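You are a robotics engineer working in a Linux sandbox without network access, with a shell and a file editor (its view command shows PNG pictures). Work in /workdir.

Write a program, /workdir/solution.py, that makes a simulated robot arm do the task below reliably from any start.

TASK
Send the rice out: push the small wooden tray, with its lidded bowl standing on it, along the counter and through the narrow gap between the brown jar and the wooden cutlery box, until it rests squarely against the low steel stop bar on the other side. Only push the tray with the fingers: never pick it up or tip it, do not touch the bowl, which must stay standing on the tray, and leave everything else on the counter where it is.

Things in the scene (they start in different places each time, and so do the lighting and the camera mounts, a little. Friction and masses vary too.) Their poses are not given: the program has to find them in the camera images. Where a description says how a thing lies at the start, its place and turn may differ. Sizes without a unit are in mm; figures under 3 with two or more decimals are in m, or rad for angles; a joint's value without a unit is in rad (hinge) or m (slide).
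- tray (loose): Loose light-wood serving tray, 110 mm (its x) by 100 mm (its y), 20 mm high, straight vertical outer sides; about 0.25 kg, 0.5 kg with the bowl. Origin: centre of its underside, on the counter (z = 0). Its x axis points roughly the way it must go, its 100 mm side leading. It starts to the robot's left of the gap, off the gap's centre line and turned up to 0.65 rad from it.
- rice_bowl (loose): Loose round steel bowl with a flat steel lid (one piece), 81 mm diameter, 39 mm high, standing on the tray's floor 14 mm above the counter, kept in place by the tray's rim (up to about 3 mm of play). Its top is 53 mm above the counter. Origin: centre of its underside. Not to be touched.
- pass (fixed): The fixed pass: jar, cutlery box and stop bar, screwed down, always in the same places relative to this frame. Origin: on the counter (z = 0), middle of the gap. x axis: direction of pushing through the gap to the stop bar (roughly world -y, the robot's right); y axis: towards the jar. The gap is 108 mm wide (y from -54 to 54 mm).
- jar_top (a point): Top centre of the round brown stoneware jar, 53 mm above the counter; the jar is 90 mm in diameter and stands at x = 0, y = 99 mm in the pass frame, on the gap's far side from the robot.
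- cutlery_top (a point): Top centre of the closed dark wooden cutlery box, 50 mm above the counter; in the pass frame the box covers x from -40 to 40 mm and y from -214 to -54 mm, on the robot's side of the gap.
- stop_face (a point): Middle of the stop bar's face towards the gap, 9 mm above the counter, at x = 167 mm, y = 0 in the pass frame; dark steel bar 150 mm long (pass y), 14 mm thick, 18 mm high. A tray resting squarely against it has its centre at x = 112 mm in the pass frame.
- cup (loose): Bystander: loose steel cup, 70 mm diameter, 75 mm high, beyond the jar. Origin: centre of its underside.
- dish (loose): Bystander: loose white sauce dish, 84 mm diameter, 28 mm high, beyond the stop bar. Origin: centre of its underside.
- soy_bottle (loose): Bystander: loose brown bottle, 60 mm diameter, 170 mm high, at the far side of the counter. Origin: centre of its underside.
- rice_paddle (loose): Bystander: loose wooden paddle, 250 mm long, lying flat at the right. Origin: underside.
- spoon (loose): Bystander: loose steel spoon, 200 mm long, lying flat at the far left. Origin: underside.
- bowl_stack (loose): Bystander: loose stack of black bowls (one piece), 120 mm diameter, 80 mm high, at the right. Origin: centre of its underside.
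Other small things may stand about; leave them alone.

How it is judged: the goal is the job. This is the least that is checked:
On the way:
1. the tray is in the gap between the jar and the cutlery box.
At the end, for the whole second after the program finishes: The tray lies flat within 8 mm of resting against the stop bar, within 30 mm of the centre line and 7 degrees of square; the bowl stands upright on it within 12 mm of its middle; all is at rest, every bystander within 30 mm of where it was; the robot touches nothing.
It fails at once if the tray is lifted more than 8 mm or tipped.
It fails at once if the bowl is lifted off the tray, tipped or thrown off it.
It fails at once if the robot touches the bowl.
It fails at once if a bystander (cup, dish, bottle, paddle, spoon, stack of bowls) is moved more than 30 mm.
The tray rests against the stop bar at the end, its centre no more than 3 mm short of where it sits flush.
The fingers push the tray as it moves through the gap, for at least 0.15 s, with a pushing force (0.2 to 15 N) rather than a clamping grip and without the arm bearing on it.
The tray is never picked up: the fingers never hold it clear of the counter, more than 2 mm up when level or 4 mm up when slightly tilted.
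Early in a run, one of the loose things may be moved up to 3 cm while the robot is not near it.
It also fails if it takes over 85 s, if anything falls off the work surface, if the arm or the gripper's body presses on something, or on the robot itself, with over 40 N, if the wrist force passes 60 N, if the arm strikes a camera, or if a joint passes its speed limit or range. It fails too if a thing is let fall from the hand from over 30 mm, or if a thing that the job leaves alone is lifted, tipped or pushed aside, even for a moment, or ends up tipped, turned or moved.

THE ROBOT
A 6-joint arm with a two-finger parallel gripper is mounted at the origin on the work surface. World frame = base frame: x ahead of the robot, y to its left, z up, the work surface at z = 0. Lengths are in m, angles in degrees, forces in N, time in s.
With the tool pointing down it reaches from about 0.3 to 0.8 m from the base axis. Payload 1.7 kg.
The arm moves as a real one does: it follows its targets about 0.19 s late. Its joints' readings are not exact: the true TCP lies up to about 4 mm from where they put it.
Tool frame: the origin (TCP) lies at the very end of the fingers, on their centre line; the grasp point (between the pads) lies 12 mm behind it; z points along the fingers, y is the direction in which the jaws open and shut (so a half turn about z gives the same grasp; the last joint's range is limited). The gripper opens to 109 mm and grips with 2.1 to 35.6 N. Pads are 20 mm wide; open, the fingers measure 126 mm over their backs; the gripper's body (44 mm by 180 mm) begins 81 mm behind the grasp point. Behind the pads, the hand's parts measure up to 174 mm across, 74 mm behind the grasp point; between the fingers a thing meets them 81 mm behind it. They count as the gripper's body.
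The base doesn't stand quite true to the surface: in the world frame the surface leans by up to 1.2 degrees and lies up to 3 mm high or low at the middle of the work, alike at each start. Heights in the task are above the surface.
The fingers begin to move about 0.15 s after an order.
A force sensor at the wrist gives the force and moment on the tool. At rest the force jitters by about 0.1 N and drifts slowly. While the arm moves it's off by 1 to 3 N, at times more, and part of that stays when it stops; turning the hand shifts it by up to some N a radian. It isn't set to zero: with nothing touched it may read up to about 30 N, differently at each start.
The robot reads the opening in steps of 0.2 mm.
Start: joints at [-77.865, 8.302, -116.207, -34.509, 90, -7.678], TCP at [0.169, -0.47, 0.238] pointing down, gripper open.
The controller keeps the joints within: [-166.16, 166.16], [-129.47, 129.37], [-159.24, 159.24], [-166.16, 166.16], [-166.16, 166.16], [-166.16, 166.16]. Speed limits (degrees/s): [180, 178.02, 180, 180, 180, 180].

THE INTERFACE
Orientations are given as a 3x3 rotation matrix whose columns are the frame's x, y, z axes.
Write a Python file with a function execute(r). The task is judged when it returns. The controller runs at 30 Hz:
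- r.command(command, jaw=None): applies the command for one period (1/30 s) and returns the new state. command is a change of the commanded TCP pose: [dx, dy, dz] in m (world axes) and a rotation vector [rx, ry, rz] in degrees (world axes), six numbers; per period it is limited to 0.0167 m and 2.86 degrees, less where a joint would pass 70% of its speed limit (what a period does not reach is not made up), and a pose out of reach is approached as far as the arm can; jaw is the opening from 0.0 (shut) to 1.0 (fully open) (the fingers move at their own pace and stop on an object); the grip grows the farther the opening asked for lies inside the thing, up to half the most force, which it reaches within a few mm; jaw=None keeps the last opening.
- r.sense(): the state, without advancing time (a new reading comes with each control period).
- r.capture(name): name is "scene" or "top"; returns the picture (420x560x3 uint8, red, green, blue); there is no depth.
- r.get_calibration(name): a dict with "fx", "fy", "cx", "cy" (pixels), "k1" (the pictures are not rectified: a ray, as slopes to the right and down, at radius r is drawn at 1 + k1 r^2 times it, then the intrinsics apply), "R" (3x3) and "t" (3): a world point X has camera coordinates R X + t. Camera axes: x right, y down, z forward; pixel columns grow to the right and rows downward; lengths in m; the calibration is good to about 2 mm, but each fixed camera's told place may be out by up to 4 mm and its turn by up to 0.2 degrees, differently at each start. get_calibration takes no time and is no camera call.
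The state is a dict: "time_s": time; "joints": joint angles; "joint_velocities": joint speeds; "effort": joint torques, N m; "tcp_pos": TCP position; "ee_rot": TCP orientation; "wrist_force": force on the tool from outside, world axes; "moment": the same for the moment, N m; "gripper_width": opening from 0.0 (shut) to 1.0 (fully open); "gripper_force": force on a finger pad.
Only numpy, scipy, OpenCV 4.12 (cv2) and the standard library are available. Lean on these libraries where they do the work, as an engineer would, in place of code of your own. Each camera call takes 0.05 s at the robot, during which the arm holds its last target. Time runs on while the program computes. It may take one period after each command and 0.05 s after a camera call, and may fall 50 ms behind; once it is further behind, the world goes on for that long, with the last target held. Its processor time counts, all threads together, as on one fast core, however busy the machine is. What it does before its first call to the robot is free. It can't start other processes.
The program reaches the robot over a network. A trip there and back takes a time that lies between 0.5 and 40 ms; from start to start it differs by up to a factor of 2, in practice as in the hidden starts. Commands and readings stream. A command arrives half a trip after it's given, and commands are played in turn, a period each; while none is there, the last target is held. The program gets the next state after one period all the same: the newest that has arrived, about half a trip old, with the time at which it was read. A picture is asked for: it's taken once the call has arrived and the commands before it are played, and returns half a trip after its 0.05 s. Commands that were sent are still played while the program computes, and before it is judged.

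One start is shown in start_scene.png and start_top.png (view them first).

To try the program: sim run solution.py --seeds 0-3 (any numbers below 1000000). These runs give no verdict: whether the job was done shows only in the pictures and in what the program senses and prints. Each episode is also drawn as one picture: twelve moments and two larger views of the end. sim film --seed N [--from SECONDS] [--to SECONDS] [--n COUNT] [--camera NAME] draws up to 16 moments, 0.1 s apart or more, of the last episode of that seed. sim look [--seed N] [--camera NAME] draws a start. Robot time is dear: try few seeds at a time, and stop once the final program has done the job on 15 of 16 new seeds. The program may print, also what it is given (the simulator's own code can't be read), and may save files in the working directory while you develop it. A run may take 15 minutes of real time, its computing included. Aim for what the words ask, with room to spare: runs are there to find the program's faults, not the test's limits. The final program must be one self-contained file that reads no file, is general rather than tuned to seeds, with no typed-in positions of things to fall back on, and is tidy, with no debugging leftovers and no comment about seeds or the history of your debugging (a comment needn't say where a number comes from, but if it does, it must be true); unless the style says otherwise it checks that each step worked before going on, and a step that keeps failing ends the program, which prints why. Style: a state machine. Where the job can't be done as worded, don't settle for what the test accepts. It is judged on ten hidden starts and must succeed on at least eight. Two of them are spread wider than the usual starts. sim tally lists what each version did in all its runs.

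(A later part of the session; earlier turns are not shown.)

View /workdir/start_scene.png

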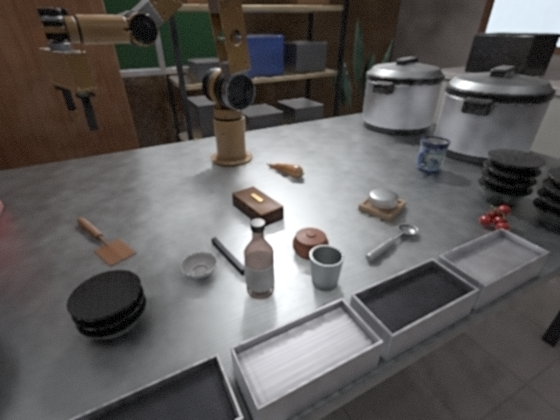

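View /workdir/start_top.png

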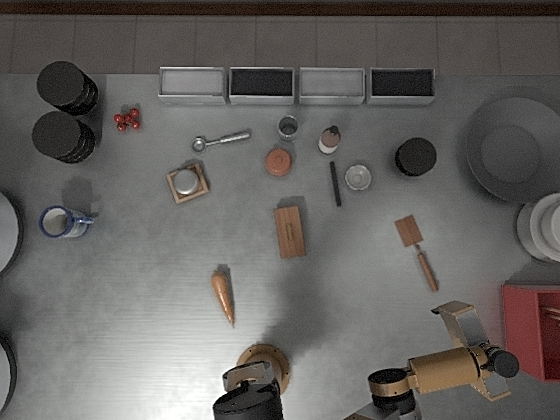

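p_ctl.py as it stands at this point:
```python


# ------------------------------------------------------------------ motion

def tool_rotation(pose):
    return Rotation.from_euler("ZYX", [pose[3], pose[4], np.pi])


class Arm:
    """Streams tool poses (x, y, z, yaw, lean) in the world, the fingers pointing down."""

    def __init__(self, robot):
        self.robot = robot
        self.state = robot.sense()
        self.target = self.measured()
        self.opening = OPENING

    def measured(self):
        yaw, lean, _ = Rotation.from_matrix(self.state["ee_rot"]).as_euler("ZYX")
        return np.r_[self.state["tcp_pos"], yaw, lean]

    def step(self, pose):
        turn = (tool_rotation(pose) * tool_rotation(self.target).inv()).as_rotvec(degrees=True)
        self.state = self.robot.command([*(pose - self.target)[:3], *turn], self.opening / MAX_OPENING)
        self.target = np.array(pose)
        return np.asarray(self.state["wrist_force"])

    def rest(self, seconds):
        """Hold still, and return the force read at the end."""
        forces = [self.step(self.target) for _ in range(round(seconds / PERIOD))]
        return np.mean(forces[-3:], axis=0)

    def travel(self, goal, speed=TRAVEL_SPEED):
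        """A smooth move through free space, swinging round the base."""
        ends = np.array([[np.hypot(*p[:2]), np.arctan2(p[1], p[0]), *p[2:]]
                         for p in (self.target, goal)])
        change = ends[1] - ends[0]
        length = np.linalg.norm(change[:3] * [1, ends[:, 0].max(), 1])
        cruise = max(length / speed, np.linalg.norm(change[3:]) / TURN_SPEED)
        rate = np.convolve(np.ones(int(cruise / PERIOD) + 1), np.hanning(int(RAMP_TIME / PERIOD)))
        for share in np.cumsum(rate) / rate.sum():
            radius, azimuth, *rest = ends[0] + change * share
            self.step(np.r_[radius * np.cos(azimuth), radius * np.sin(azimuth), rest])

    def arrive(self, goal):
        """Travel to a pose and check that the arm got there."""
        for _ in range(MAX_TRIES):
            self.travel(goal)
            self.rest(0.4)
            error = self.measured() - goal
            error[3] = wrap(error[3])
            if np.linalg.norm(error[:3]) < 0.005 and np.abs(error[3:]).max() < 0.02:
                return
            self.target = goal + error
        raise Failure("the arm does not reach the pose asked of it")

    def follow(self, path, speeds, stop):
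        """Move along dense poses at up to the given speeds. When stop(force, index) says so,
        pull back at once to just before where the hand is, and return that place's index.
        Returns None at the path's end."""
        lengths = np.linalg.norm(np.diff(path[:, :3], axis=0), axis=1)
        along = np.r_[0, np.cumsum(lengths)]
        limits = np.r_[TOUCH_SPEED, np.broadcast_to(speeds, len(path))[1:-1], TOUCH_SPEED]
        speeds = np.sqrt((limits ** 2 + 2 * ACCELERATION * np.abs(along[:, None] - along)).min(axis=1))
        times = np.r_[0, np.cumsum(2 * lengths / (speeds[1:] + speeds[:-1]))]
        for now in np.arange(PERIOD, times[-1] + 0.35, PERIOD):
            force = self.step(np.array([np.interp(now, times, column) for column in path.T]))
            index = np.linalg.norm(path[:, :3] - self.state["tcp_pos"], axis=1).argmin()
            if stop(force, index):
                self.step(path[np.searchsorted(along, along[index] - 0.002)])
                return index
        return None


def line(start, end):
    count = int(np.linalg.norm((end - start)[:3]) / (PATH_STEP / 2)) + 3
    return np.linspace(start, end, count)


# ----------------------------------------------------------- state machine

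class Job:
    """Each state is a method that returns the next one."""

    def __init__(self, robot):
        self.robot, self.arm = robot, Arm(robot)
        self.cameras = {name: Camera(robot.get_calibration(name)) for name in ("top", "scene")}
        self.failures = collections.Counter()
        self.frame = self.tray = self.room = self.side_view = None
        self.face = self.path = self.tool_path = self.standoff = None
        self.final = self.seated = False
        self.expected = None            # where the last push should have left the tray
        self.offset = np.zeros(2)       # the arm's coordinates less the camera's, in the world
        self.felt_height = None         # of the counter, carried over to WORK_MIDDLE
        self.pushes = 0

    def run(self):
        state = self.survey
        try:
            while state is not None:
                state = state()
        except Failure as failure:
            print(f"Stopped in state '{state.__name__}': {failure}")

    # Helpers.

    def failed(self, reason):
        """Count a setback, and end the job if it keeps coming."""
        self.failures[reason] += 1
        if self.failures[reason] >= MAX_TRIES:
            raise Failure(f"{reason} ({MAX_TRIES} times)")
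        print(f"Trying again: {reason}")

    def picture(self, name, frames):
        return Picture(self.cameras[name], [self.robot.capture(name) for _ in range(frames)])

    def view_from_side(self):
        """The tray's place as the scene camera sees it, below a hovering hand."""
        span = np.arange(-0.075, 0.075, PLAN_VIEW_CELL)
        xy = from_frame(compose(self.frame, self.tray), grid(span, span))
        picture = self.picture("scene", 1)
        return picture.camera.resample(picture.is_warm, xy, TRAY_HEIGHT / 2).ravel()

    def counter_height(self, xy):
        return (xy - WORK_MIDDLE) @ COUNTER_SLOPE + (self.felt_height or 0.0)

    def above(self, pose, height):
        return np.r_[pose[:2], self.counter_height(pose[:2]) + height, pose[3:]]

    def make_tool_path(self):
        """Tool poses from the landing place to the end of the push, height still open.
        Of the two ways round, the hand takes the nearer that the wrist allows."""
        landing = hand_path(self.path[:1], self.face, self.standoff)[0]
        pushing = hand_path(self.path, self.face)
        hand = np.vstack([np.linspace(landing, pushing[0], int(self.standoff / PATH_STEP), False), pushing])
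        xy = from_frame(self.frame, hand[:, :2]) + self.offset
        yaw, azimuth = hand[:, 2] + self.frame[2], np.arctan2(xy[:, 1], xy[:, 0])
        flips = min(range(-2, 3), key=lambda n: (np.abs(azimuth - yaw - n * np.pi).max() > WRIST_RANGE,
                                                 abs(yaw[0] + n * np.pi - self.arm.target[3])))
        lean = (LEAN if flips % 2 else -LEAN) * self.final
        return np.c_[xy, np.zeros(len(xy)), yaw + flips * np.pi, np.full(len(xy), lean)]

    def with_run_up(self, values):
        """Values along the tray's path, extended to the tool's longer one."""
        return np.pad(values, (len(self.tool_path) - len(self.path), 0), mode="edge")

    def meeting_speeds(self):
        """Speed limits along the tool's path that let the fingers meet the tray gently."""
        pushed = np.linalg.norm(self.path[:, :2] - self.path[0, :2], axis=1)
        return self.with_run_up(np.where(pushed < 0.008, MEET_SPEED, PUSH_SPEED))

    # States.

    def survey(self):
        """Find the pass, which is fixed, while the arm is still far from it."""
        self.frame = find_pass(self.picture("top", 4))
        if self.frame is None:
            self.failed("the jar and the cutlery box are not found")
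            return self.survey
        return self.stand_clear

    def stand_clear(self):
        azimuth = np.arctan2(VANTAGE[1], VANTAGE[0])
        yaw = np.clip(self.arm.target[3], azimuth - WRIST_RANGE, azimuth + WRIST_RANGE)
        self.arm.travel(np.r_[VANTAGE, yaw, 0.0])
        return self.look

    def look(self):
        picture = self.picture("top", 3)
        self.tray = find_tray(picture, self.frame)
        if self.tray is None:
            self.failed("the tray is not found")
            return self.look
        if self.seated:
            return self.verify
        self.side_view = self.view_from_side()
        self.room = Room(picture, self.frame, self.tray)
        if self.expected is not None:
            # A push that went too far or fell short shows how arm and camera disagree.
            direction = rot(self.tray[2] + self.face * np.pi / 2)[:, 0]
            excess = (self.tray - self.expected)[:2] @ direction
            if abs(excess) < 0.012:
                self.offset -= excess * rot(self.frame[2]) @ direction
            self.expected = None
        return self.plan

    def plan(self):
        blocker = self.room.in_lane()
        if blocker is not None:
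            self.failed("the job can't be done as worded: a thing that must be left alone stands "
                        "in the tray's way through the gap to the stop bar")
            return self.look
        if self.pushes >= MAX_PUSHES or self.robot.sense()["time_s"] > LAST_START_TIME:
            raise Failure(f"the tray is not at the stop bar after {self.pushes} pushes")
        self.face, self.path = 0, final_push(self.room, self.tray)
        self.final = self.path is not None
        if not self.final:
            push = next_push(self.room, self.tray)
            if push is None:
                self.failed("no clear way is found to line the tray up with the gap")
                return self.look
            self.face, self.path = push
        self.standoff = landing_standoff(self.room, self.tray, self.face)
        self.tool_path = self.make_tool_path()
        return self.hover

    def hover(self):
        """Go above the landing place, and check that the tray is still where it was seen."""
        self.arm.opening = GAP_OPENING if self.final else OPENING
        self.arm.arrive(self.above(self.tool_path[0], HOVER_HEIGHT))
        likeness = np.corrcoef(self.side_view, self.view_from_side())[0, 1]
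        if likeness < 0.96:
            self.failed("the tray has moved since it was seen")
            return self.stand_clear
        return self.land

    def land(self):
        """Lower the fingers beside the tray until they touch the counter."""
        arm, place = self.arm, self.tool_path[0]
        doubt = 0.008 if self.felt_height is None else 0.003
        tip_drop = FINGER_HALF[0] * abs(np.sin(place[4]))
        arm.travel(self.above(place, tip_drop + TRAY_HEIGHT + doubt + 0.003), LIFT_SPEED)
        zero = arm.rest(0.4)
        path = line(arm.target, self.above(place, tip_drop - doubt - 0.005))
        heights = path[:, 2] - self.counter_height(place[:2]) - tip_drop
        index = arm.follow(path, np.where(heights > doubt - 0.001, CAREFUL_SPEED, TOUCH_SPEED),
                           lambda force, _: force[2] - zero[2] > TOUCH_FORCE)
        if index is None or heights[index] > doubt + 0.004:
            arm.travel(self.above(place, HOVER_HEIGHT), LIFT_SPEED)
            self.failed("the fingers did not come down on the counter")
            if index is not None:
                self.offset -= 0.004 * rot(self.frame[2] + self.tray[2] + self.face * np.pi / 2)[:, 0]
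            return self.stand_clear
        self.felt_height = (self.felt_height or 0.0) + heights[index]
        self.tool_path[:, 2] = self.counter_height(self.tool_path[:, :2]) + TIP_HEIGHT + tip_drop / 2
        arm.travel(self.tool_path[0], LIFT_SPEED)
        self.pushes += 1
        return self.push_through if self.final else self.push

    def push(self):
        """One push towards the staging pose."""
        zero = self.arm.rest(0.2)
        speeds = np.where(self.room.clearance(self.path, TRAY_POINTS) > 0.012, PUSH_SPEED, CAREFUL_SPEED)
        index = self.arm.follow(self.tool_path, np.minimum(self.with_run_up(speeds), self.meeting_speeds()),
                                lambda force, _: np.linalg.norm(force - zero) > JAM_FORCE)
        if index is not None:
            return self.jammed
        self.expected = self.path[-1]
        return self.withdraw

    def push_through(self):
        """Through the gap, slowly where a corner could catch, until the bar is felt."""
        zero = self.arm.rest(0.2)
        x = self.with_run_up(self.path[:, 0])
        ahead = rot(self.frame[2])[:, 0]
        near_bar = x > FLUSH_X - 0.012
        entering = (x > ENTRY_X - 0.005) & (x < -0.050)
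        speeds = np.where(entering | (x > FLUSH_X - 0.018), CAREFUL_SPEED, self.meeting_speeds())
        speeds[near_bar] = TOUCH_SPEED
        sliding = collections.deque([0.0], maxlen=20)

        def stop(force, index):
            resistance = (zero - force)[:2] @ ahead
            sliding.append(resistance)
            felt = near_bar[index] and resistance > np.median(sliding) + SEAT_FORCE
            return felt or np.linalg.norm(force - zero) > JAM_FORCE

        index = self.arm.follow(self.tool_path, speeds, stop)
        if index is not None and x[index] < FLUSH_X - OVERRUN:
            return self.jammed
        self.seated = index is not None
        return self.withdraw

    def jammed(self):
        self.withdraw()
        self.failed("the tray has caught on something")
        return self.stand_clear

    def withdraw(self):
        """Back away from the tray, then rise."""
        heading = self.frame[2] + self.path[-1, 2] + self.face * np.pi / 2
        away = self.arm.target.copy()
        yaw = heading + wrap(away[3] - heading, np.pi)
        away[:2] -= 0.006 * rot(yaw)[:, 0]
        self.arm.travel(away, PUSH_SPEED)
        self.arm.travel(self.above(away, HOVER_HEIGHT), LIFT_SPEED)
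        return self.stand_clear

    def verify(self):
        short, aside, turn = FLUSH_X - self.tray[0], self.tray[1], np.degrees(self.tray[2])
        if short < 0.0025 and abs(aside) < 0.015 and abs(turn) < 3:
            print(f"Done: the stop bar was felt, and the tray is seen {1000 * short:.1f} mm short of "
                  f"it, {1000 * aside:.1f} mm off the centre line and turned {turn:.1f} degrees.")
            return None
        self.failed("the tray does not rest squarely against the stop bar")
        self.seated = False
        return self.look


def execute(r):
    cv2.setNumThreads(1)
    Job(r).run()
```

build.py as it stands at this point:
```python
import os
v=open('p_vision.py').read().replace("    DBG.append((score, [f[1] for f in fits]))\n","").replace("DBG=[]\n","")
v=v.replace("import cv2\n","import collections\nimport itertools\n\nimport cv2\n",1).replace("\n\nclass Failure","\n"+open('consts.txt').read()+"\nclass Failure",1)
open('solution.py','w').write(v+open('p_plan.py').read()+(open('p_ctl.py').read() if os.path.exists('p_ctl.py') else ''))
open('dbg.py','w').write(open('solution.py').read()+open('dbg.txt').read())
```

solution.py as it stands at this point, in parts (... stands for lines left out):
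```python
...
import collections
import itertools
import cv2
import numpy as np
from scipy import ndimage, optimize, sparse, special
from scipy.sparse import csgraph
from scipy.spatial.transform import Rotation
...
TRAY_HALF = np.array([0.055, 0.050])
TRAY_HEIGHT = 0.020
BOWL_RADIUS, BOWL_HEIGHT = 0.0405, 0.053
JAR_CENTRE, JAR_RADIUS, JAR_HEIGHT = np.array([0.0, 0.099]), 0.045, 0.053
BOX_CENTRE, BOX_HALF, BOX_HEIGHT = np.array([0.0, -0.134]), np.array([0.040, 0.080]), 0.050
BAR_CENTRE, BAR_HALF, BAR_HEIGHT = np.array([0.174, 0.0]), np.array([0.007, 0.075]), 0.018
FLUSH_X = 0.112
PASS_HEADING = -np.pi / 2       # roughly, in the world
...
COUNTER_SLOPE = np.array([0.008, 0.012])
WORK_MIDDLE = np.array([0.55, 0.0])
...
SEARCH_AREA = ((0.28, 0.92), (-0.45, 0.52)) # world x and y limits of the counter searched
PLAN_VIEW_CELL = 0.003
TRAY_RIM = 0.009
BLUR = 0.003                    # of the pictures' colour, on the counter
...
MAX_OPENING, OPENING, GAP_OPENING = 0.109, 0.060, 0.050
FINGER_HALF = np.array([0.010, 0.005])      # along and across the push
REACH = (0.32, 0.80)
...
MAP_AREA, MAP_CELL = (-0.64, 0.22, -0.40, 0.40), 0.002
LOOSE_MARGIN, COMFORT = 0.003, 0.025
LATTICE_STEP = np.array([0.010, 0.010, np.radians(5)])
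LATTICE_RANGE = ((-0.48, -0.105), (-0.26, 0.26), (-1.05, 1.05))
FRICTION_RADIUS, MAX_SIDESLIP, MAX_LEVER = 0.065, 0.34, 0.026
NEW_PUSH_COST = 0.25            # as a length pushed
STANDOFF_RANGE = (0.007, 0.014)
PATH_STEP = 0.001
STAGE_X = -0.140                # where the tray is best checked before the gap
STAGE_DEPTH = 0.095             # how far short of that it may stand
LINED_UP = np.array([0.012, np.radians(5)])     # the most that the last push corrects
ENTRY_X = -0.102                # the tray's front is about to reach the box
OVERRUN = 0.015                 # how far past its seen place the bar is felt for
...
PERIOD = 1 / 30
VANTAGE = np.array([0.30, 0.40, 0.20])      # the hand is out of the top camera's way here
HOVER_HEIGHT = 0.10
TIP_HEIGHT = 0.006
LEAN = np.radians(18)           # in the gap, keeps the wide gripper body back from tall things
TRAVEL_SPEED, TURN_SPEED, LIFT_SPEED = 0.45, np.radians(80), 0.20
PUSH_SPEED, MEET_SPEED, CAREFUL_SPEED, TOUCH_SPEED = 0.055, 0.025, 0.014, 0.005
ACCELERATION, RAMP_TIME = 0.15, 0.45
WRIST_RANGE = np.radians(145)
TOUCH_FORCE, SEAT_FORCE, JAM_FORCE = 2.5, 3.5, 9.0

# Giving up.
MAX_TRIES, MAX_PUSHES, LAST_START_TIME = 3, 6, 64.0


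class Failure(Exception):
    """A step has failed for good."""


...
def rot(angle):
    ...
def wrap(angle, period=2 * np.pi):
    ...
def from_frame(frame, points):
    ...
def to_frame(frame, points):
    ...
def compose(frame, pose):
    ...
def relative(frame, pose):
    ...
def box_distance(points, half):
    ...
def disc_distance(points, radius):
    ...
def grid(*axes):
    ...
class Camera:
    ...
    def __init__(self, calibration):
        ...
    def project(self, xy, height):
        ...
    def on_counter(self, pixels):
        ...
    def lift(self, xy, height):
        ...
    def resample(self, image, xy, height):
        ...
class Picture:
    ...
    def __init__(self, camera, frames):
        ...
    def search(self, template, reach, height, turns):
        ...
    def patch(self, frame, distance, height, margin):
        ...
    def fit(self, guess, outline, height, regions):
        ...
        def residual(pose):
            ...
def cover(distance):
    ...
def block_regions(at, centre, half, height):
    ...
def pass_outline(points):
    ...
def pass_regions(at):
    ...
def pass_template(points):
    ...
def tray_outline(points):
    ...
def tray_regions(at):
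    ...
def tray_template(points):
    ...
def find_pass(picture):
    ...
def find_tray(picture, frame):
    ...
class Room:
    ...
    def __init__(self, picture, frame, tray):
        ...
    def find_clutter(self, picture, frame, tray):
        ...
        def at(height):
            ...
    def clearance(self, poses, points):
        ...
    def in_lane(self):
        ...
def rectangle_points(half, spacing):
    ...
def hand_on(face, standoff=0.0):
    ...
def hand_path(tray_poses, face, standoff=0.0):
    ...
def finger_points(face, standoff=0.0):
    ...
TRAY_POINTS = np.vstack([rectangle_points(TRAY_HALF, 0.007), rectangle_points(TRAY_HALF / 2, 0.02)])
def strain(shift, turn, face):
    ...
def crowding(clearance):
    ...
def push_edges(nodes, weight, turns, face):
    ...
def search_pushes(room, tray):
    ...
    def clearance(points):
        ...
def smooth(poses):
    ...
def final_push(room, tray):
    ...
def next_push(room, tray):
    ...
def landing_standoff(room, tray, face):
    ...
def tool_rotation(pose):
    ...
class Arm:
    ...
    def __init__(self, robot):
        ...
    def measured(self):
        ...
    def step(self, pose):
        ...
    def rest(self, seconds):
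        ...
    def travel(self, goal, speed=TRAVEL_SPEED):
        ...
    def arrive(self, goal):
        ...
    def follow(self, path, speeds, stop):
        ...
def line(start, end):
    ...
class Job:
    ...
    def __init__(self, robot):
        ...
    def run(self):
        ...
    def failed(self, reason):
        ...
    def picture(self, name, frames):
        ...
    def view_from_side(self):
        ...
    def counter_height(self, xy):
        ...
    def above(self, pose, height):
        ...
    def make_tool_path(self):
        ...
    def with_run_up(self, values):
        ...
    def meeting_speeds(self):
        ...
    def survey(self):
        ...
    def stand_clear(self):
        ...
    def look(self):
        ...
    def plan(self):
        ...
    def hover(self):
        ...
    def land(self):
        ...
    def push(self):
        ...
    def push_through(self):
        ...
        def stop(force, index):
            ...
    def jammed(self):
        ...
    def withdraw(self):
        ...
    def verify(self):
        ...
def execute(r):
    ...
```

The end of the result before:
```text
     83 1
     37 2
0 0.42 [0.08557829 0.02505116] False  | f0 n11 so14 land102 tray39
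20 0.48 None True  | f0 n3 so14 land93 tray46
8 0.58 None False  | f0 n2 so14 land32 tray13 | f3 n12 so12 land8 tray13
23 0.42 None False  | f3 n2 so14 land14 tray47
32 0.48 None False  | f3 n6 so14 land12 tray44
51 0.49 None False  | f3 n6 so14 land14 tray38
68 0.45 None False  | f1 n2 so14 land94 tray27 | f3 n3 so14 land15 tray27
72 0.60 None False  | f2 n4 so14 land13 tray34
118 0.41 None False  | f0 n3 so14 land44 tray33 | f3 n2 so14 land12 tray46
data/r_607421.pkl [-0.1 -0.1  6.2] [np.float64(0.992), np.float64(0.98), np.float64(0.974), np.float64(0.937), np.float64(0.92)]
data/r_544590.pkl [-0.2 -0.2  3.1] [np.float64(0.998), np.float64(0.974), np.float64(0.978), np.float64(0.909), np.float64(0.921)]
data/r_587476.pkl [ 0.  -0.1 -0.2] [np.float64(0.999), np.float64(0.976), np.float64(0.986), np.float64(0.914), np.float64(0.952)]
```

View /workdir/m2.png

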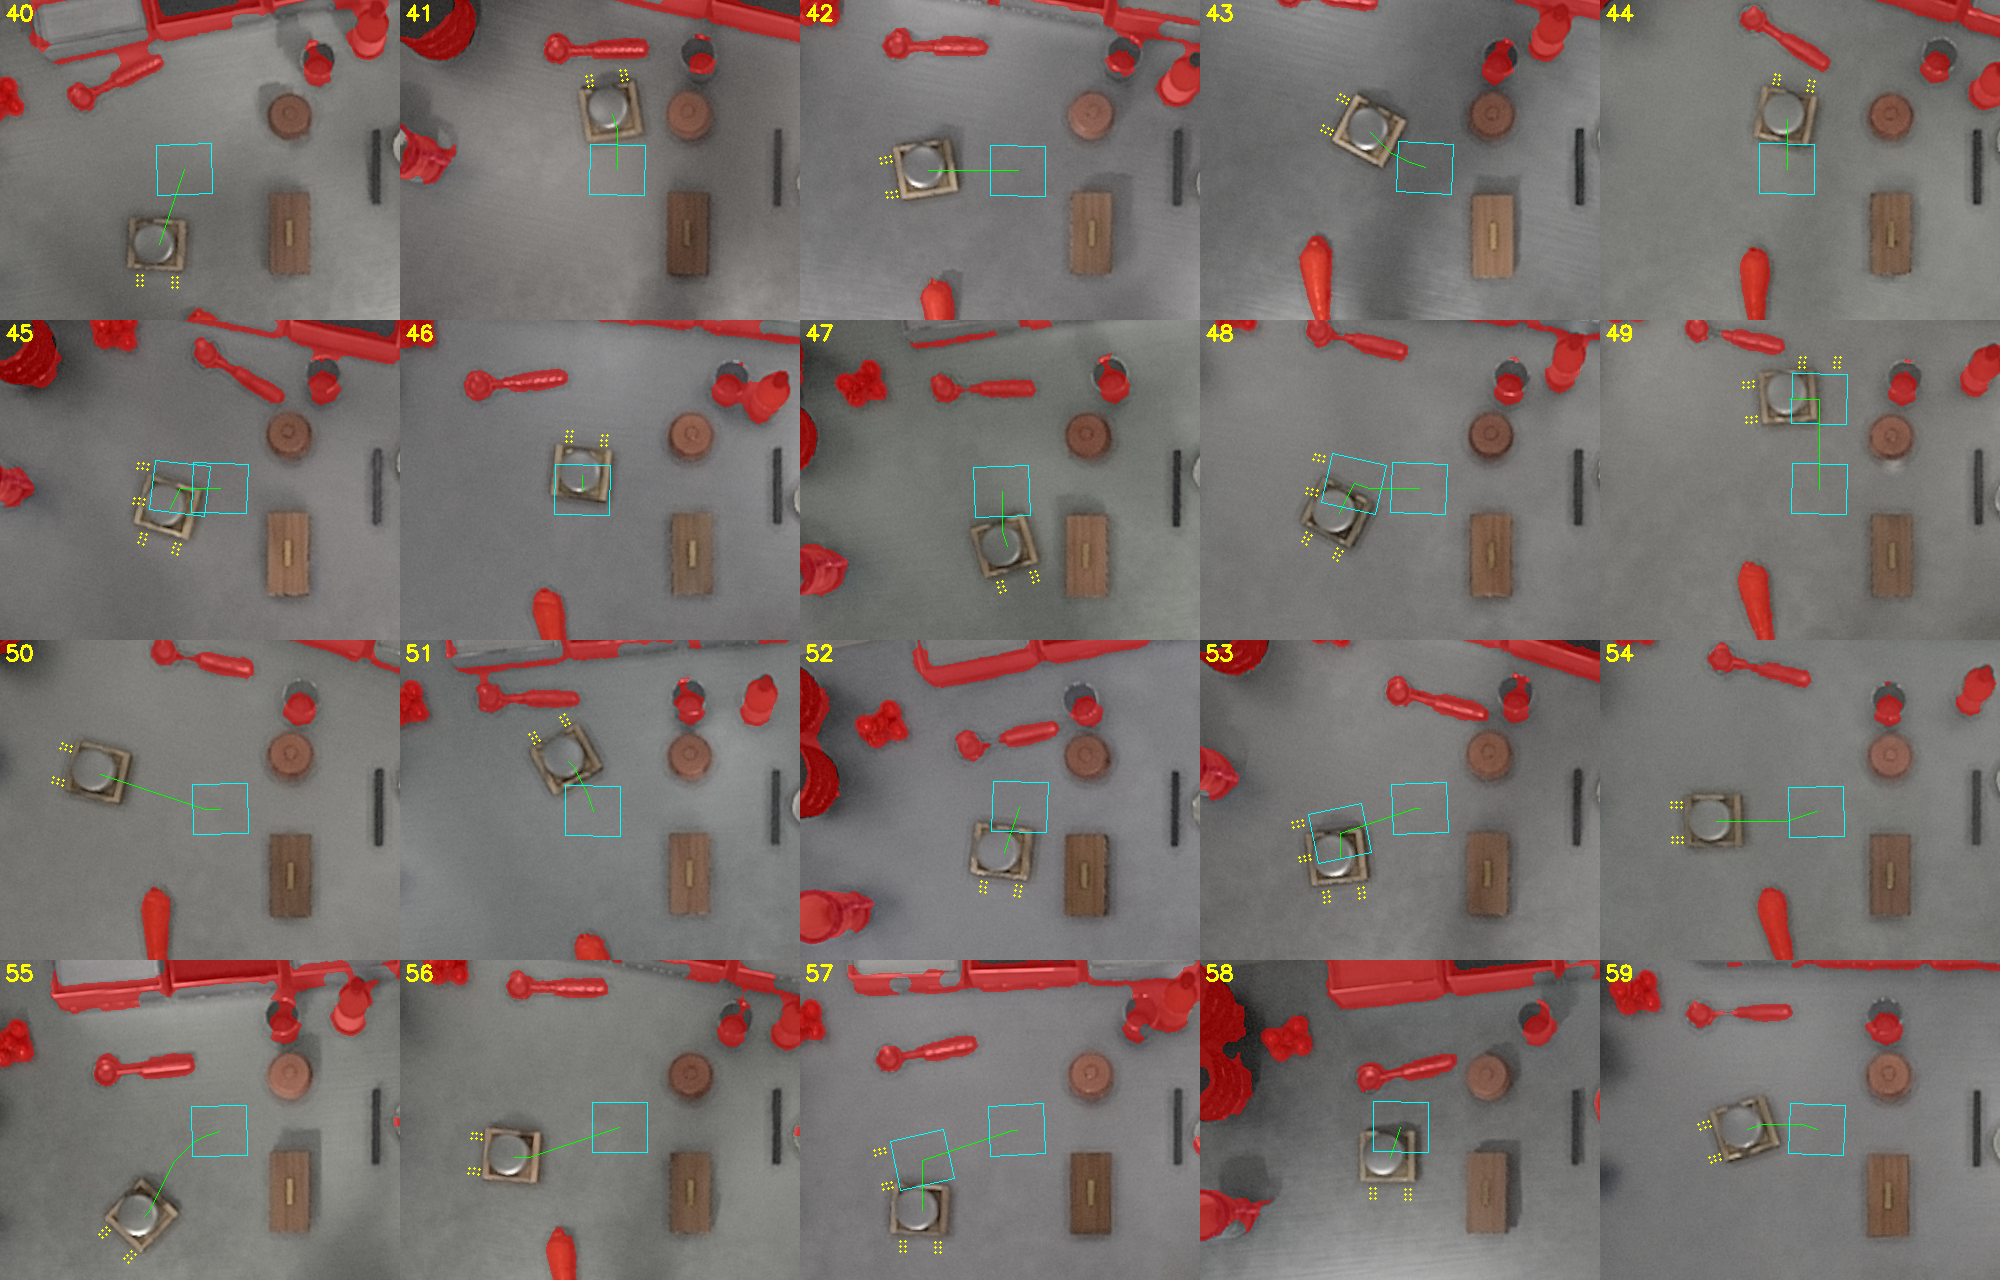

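```bash
cd /workdir; for s in 8 32 72 55 0; do sim run dbg.py --seeds $s; done; sim tally
```

```text
seed 8: ran (54.09 s, 1.83 s of it while the program computed)
  peaks (forces smoothed over 0.04 s; joint_speed as a share of its limit): {'wrist_N': 10.45, 'joint_speed': 0.45}
  printed:
    3.6 look [-128.8  188.7  -33. ] err None off [0. 0.]
    4.1 plan face 0 final False [-118.8  178.7  -28. ] so 14
       like 0.998
    11.1 land h 1.2 F med 0.7 max 8.7 
    12.9 push  F med 0.5 max 1.9 
    16.4 look [-119.4  180.1  -27.3] err [-0.6  1.4  0.7] off [-0.3 -1.1]
    16.9 plan face 3 final False [-149.4    0.     0. ] so 12
       like 0.992
    23.3 land h 1.4 F med 0.9 max 10.1 
    28.2 push  F med 3.1 max 4.6 
    31.5 look [-148.4    1.     0.9] err [0.9 1.  0.9] off [-1.3 -1.3]
    31.5 plan face 0 final True [127.   0.   0.] so 14
       like 0.998
    37.8 land h 0.7 F med 0.5 max 8.7 
    49.3 push_through  F med 2.0 max 5.6 x 111.2
    52.7 look [111.8   0.9   0.8] err None off [-1.3 -1.3]
    Done: the stop bar was felt, and the tray is seen 0.2 mm short of it, 0.9 mm off the centre line and turned 0.8 degrees.
    r_516513 [516.5 -51.2 -78.2]
seed 8 drawn, picture: /workdir/pics/film_10_8.png
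1 run
seed 32: ran (42.7 s, 1.21 s of it while the program computed)
  peaks (forces smoothed over 0.04 s; joint_speed as a share of its limit): {'wrist_N': 10.73, 'joint_speed': 0.56}
  printed:
    3.8 look [-208.6  122.7   17. ] err None off [0. 0.]
    4.2 plan face 3 final False [-158.6    0.     0. ] so 14
       like 0.998
    11.2 land h 1.2 F med 0.8 max 10.2 
    15.2 push  F med 1.3 max 2.3 
    18.5 look [-158.    -0.8    0.5] err [ 0.6 -0.8  0.5] off [ 0.9 -0. ]
    18.5 plan face 0 final True [127.   0.   0.] so 14
       like 0.997
    24.8 land h 0.9 F med 0.5 max 7.7 
    38.0 push_through  F med 1.6 max 6.2 x 118.7
    41.4 look [109.9   1.2   0.4] err None off [ 0.9 -0. ]
    Done: the stop bar was felt, and the tray is seen 2.1 mm short of it, 1.2 mm off the centre line and turned 0.4 degrees.
    r_493284 [493.3 -41.7 -92.2]
seed 32 drawn, picture: /workdir/pics/film_11_32.png
1 run
seed 72: ran (40.53 s, 1.1 s of it while the program computed)
  peaks (forces smoothed over 0.04 s; joint_speed as a share of its limit): {'wrist_N': 19.38, 'joint_speed': 0.33}
  printed:
    3.8 look [-125.7  -26.3  -21.1] err None off [0. 0.]
    4.1 plan face 2 final False [-195.7    0.     0. ] so 14
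       like 0.976
    10.9 land h 0.7 F med 0.4 max 19.6 
    13.9 push  F med 1.2 max 2.6 
    17.2 look [-197.3   -0.3    0.5] err [-1.7 -0.3  0.5] off [-0.2 -1.6]
    17.2 plan face 0 final True [127.   0.   0.] so 14
       like 0.980
    23.0 land h 0.9 F med 0.5 max 5.9 
    35.9 push_through  F med 1.4 max 6.5 x 113.4
    39.2 look [111.3   1.3   0.1] err None off [-0.2 -1.6]
    Done: the stop bar was felt, and the tray is seen 0.7 mm short of it, 1.3 mm off the centre line and turned 0.1 degrees.
    r_563485 [563.5  38.2 -98.5]
seed 72 drawn, picture: /workdir/pics/film_12_72.png
1 run
seed 55: ran (43.19 s, 1.09 s of it while the program computed)
  peaks (forces smoothed over 0.04 s; joint_speed as a share of its limit): {'wrist_N': 15.7, 'joint_speed': 0.46}
  printed:
    3.7 look [-299.7 -177.1   46. ] err None off [0. 0.]
    4.1 plan face 0 final False [-139.7    0.     0. ] so 14
       like 0.994
    10.3 land h 1.2 F med 0.4 max 16.0 
    16.9 push  F med 1.1 max 2.7 
    20.2 look [-141.8   -3.     0.8] err [-2.1 -3.   0.8] off [-0.2 -2.1]
    20.2 plan face 0 final True [127.   0.   0.] so 14
       like 0.994
    26.4 land h 0.5 F med 0.3 max 8.4 
    38.3 push_through  F med 1.6 max 5.7 x 113.2
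    41.9 look [111.9   1.4   0. ] err None off [-0.2 -2.1]
    Done: the stop bar was felt, and the tray is seen 0.1 mm short of it, 1.4 mm off the centre line and turned 0.0 degrees.
    r_581949 [581.9 -83.7 -95.3]
seed 55 drawn, picture: /workdir/pics/film_13_55.png
1 run
seed 0: ran (6.18 s, 0.93 s of it while the program computed)
  peaks (forces smoothed over 0.04 s; joint_speed as a share of its limit): {'wrist_N': 1.33, 'joint_speed': 0.29}
  printed:
    3.8 look [-303.3  -92.9   10.3] err None off [0. 0.]
    Trying again: the job can't be done as worded: a thing that must be left alone stands in the tray's way through the gap to the stop bar
    4.3 look [-303.2  -92.9   10.3] err None off [0. 0.]
    Trying again: the job can't be done as worded: a thing that must be left alone stands in the tray's way through the gap to the stop bar
    4.9 look [-303.3  -92.9   10.3] err None off [0. 0.]
    FAIL the job can't be done as worded: a thing that must be left alone stands in the tray's way through the gap to the stop bar (3 times)
    r_605924 [ 605.9 -109.9 -101.8]
seed 0 drawn, picture: /workdir/pics/film_14_0.png
1 run
version 1, cap.py: 2 runs, on seeds 0-1; peak wrist force 0 N, highest fall 0 mm, largest shift of a thing to be left alone 0 mm
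version 2, e1.py: 1 runs, on seeds 24; peak wrist force 28 N, highest fall 0 mm, largest shift of a thing to be left alone 0 mm
version 3, dbg.py: 3 runs, on seeds 1-3; peak wrist force 12 N, highest fall 0 mm, largest shift of a thing to be left alone 0 mm
version 4, dbg.py: 3 runs, on seeds 1,5,77; peak wrist force 20 N, highest fall 0 mm, largest shift of a thing to be left alone 0 mm
version 5, dbg.py: 5 runs, on seeds 0,8,32,55,72; peak wrist force 19 N, highest fall 0 mm, largest shift of a thing to be left alone 0 mm
The program as it stands hasn't run.
```

```bash
cd /workdir; cat > ck.py <<'E'
import pickle,glob,sys
from solution import *
np.set_printoptions(precision=1,suppress=True,linewidth=200)
A=[]
for f in sorted(glob.glob('data/r_*.pkl')):
    log,ims,F,cal=pickle.load(open(f,'rb'))
    C={n:Camera(cal[n]) for n in cal}
    tops=[Picture(C['top'],i[3]) for i in ims if i[0]=='top']
    xy=from_frame(F,grid(np.arange(.15,.2,.0005),np.arange(-.06,.06,.002)))
    pr=C['top'].resample(tops[0].grey,xy,.018).mean(1); w=np.clip(np.minimum(pr[:5].mean(),pr[-5:].mean())*.5+pr.min()*.5-pr,0,None)
    print(f,'bar x %.1f'%(150+.5*(w*np.arange(len(w))).sum()/w.sum()),'tray',find_tray(tops[-1],F)*[1e3,1e3,57.3],'Fend',(find_pass(tops[-1])-F)*[1e3,1e3,57.3])
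    if '493284' in f or '563485' in f:
        xy=from_frame(F,grid(np.arange(-.08,.22,.0005),np.arange(.17,-.23,-.0005))); im=np.mean([i for i in ims if i[0]=='top'][-1][3],0).astype('u1')
        v=C['top'].resample(im,xy,.02).transpose(1,0,2).copy();A.append(v)
    if '563485' in f: B=np.vstack([cv2.resize(i[3][0][120:280,200:440],(600,400)) for i in ims if i[0]=='scene'][:2])
    if '493284' in f:
        k=[i for i,l in enumerate(log) if l[0]=='push_through'][-1]
        for l in log[k-8:k+25:1]: a=np.array(l[1:]);print(l[0],to_frame(F,a[1:3])*1e3,to_frame(F,a[6:8])*1e3,round(a[8]*1e3,1),a[9:11]@rot(F[2]),a[11].round(1))
cv2.imwrite('v.png',np.hstack(A+[B])[...,::-1])
E
python ck.py
```

View /workdir/v.png

```text
data/r_493284.pkl bar x 172.2 tray [109.9   1.2   0.4] Fend [-0.3  0.2 -0. ]
push_through [53.7  0.9] [53.2  0.9] 7.7 [0.9 3.7] 7.3
push_through [53.8  0.9] [53.3  0.9] 7.6 [0.4 3.6] 7.4
push_through [54.   0.9] [53.3  0.9] 7.6 [-0.2  3.8] 7.6
push_through [54.2  0.9] [53.4  1. ] 7.6 [-0.7  3.8] 7.6
push_through [54.3  0.9] [53.4  1. ] 7.6 [-1.2  3.9] 7.5
push_through [54.5  0.9] [53.5  1. ] 7.6 [-1.9  4. ] 7.6
push_through [54.7  0.9] [53.6  1.1] 7.6 [-2.5  4.2] 7.8
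push_through [54.8  0.9] [53.6  1.1] 7.6 [-3.3  4.2] 7.7
push_through [52.9  0.9] [53.7  1.2] 7.6 [-4.   4.4] 7.9
withdraw [52.9  0.9] [53.7  1.2] 7.6 [-4.7  4.2] 8.2
withdraw [52.9  0.9] [53.7  1.2] 7.6 [-4.7  4.4] 8.1
withdraw [52.8  0.9] [53.7  1.2] 7.6 [-4.7  4.4] 8.0
withdraw [52.6  0.9] [53.7  1.2] 7.6 [-4.7  4.4] 8.1
withdraw [52.2  0.9] [53.7  1.2] 7.6 [-4.7  4.4] 8.1
withdraw [51.6  0.9] [53.7  1.2] 7.6 [-4.7  4.4] 7.9
withdraw [50.8  0.9] [53.7  1.2] 7.6 [-4.7  4.4] 8.0
withdraw [49.9  0.9] [53.7  1.2] 7.6 [-4.7  4.4] 8.0
withdraw [49.   0.9] [53.7  1.2] 7.6 [-4.6  4.4] 8.1
withdraw [48.2  0.9] [53.7  1.2] 7.6 [-4.   4.5] 7.9
withdraw [47.6  0.9] [53.6  1.2] 7.7 [-1.5  4.5] 7.4
withdraw [47.2  0.9] [53.5  1.3] 7.7 [0.9 3.9] 7.3
withdraw [47.   0.9] [53.3  1.3] 7.8 [2.2 3.6] 7.5
withdraw [46.9  0.9] [52.7  1.4] 7.8 [2.2 3.6] 7.6
withdraw [46.9  0.9] [51.9  1.5] 7.8 [2.1 3.6] 7.7
withdraw [46.9  0.9] [51.1  1.6] 7.8 [1.9 3.6] 7.4
withdraw [46.9  0.9] [50.4  1.7] 7.8 [1.9 3.7] 7.3
withdraw [46.9  0.9] [49.7  1.8] 7.8 [2.2 3.8] 7.8
withdraw [46.9  0.9] [49.2  1.6] 7.5 [1.9 3.6] 7.5
withdraw [46.9  0.9] [48.8  1.4] 7.3 [2.1 3.5] 7.6
withdraw [46.9  0.9] [48.5  1.3] 7.1 [2.  3.5] 7.8
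withdraw [46.9  0.9] [48.2  1.1] 6.9 [2.  3.5] 7.5
withdraw [46.9  0.9] [48.  1.] 6.9 [2.1 3.5] 7.4
withdraw [46.9  0.9] [47.9  1. ] 7.3 [2.2 3.7] 7.1
data/r_516513.pkl bar x 172.8 tray [111.8   0.9   0.8] Fend [ 0.1 -0.3 -0.1]
data/r_544590.pkl bar x 174.2 tray [111.1   1.5  -0.2] Fend [0.2 0.  0. ]
data/r_563485.pkl bar x 176.4 tray [111.3   1.3   0.1] Fend [ 0.  -0.8 -0.3]
data/r_581949.pkl bar x 173.5 tray [111.9   1.4   0. ] Fend [ 0.1 -0.3 -0.2]
data/r_587476.pkl bar x 179.4 tray [112.    1.7   0.3] Fend [ 0.1 -0.2 -0. ]
data/r_605924.pkl bar x 172.3 tray [-303.3  -92.9   10.3] Fend [-0.4 -0.1 -0.1]
data/r_607421.pkl bar x 172.1 tray [111.5   2.5   0.7] Fend [-0.3 -0.   0. ]
```

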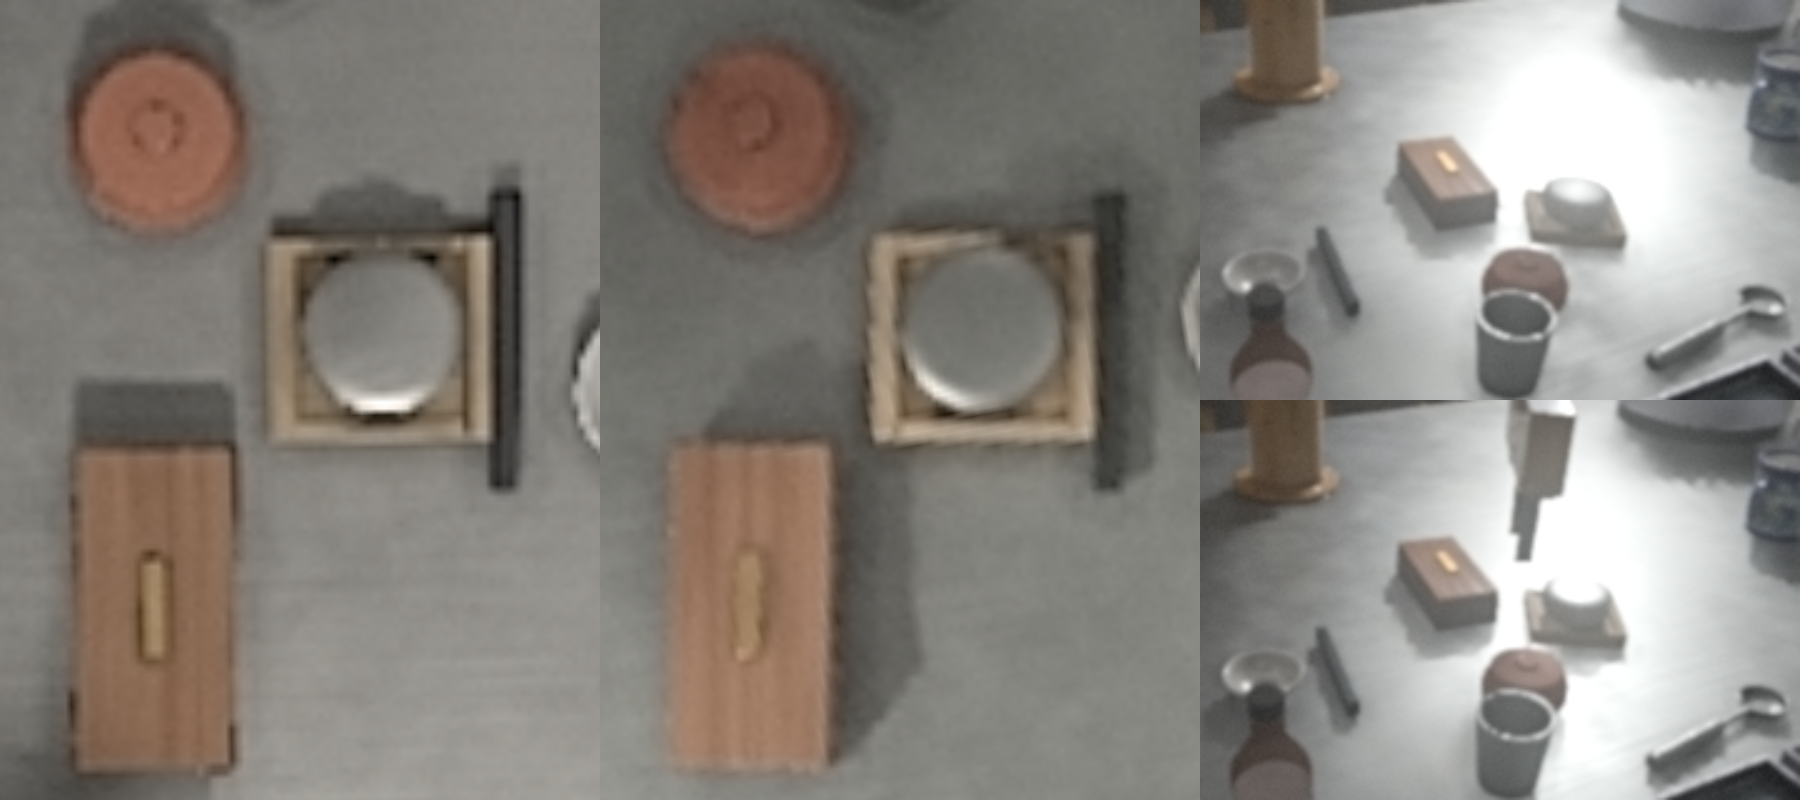

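```bash
cd /workdir; python - <<'E'
p=open('p_ctl.py').read()
p=p.replace('''        likeness = np.corrcoef(self.side_view, self.view_from_side())[0, 1]
        if likeness < 0.96:
            self.failed("the tray has moved since it was seen")
''','''        if self.trust_side_view and np.corrcoef(self.side_view, self.view_from_side())[0, 1] < 0.96:
            self.failed("the tray seems to have moved since it was seen")
            self.doubted = self.tray
''')
p=p.replace('''        self.side_view = self.view_from_side()
''','''        if self.doubted is not None:
            # If the tray has not moved after all, glare is fooling the scene camera.
            self.trust_side_view = np.linalg.norm((self.tray - self.doubted)[:2]) > 0.002
            self.doubted = None
        self.side_view = self.view_from_side()
''')
p=p.replace('''        self.expected = None            #''','''        self.trust_side_view = True
        self.doubted = None             # the tray's pose when it seemed to have moved
        self.expected = None            #''')
p=p.replace('''    def verify(self):
''','''    def verify(self):
        """Touch has shown that the tray is flush. The picture confirms it, to about a pixel."""
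''').replace("short < 0.0025","short < 0.004")
open('p_ctl.py','w').write(p)
c=open('consts.txt').read().replace("3, 6, 64.0","3, 6, 61.0");open('consts.txt','w').write(c)
E
python build.py
mk(){ cp dbg.py $1; cat >> $1 <<E
_fp=final_push;_n=[0]
def final_push(room,tray):
    p=_fp(room,tray)
    if p is not None and not _n[0]:
        _n[0]=1; p[:,1]+=$2*np.clip((p[:,0]-p[0,0])/(ENTRY_X-p[0,0]),0,1)
    return p
_v=Job.view_from_side;_k=[0]
def _w(s):
    _k[0]+=1; x=_v(s); return x[::-1] if _k[0]==$3 else x
Job.view_from_side=_w
E
}
mk f1.py -0.008 99; mk f2.py 0.006 2; sim run f1.py --seeds 3; sim run f2.py --seeds 2
```

```text
seed 3: ran (75.77 s, 2.42 s of it while the program computed)
  peaks (forces smoothed over 0.04 s; joint_speed as a share of its limit): {'wrist_N': 20.78, 'joint_speed': 0.62}
  printed:
    3.7 look [-247.1   -5.4  -15.6] err None off [0. 0.]
    4.1 plan face 0 final False [-137.1    0.     0. ] so 14
       like 0.998
    10.5 land h 0.7 F med 0.6 max 11.8 
    14.3 push  F med 1.6 max 3.0 
    17.3 look [-137.     0.7    0.7] err [0.1 0.7 0.7] off [-0.   0.1]
    17.3 plan face 0 final True [127.  -8.   0.] so 14
       like 0.999
    23.0 land h 0.9 F med 0.5 max 6.9 
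    25.8 push_through  F med 1.2 max 10.7 x -94.9
    Trying again: the tray has caught on something
    28.8 look [-96.2  -6.7   0.1] err None off [-0.   0.1]
    29.3 plan face 1 final False [-96.2   3.3   0.1] so 14
       like 0.998
    35.4 land h 1.2 F med 0.7 max 21.2 
    37.8 push  F med 0.5 max 2.8 
    40.9 look [-96.3   3.8   0.5] err [-0.1  0.5  0.4] off [-0.5  0.1]
    41.1 plan face 2 final False [-146.3    0.     0. ] so 13
       like 0.998
    47.3 land h 1.0 F med 0.6 max 13.6 
    50.4 push  F med 1.4 max 3.1 
    53.7 look [-145.    -0.8    1. ] err [ 1.3 -0.8  1. ] off [-0.7  1.4]
    53.7 plan face 0 final True [127.   0.   0.] so 14
       like 0.999
    59.5 land h 0.7 F med 0.4 max 7.5 
    71.2 push_through  F med 1.5 max 6.5 x 112.6
    74.5 look [110.9   2.    0.3] err None off [-0.7  1.4]
    Done: the stop bar was felt, and the tray is seen 1.1 mm short of it, 2.0 mm off the centre line and turned 0.3 degrees.
    r_553224 [553.2  38.8 -84.3]
seed 3 drawn, picture: /workdir/pics/film_15_3.png
1 run
seed 2: ran (43.85 s, 1.93 s of it while the program computed)
  peaks (forces smoothed over 0.04 s; joint_speed as a share of its limit): {'wrist_N': 13.26, 'joint_speed': 0.29}
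  printed:
    3.8 look [-247.2  -17.5   -9.9] err None off [0. 0.]
    4.2 plan face 0 final False [-147.2    0.     0. ] so 14
       like -0.157
    Trying again: the tray seems to have moved since it was seen
    7.8 look [-247.1  -17.5   -9.9] err None off [0. 0.]
    8.1 plan face 0 final False [-147.1    0.     0. ] so 14
    14.8 land h 0.7 F med 0.4 max 13.3 
    18.2 push  F med 1.4 max 2.2 
    21.6 look [-151.3    2.5    1.6] err [-4.2  2.5  1.6] off [-0.6 -4.1]
    21.6 plan face 0 final True [127.   6.   0.] so 14
    27.5 land h 0.5 F med 0.5 max 9.0 
    38.9 push_through  F med 1.9 max 6.3 x 110.8
    42.5 look [110.6   3.6   1.3] err None off [-0.6 -4.1]
    Done: the stop bar was felt, and the tray is seen 1.4 mm short of it, 3.6 mm off the centre line and turned 1.3 degrees.
    r_557607 [557.6 -53.9 -99.4]
seed 2 drawn, picture: /workdir/pics/film_16_2.png
1 run
```

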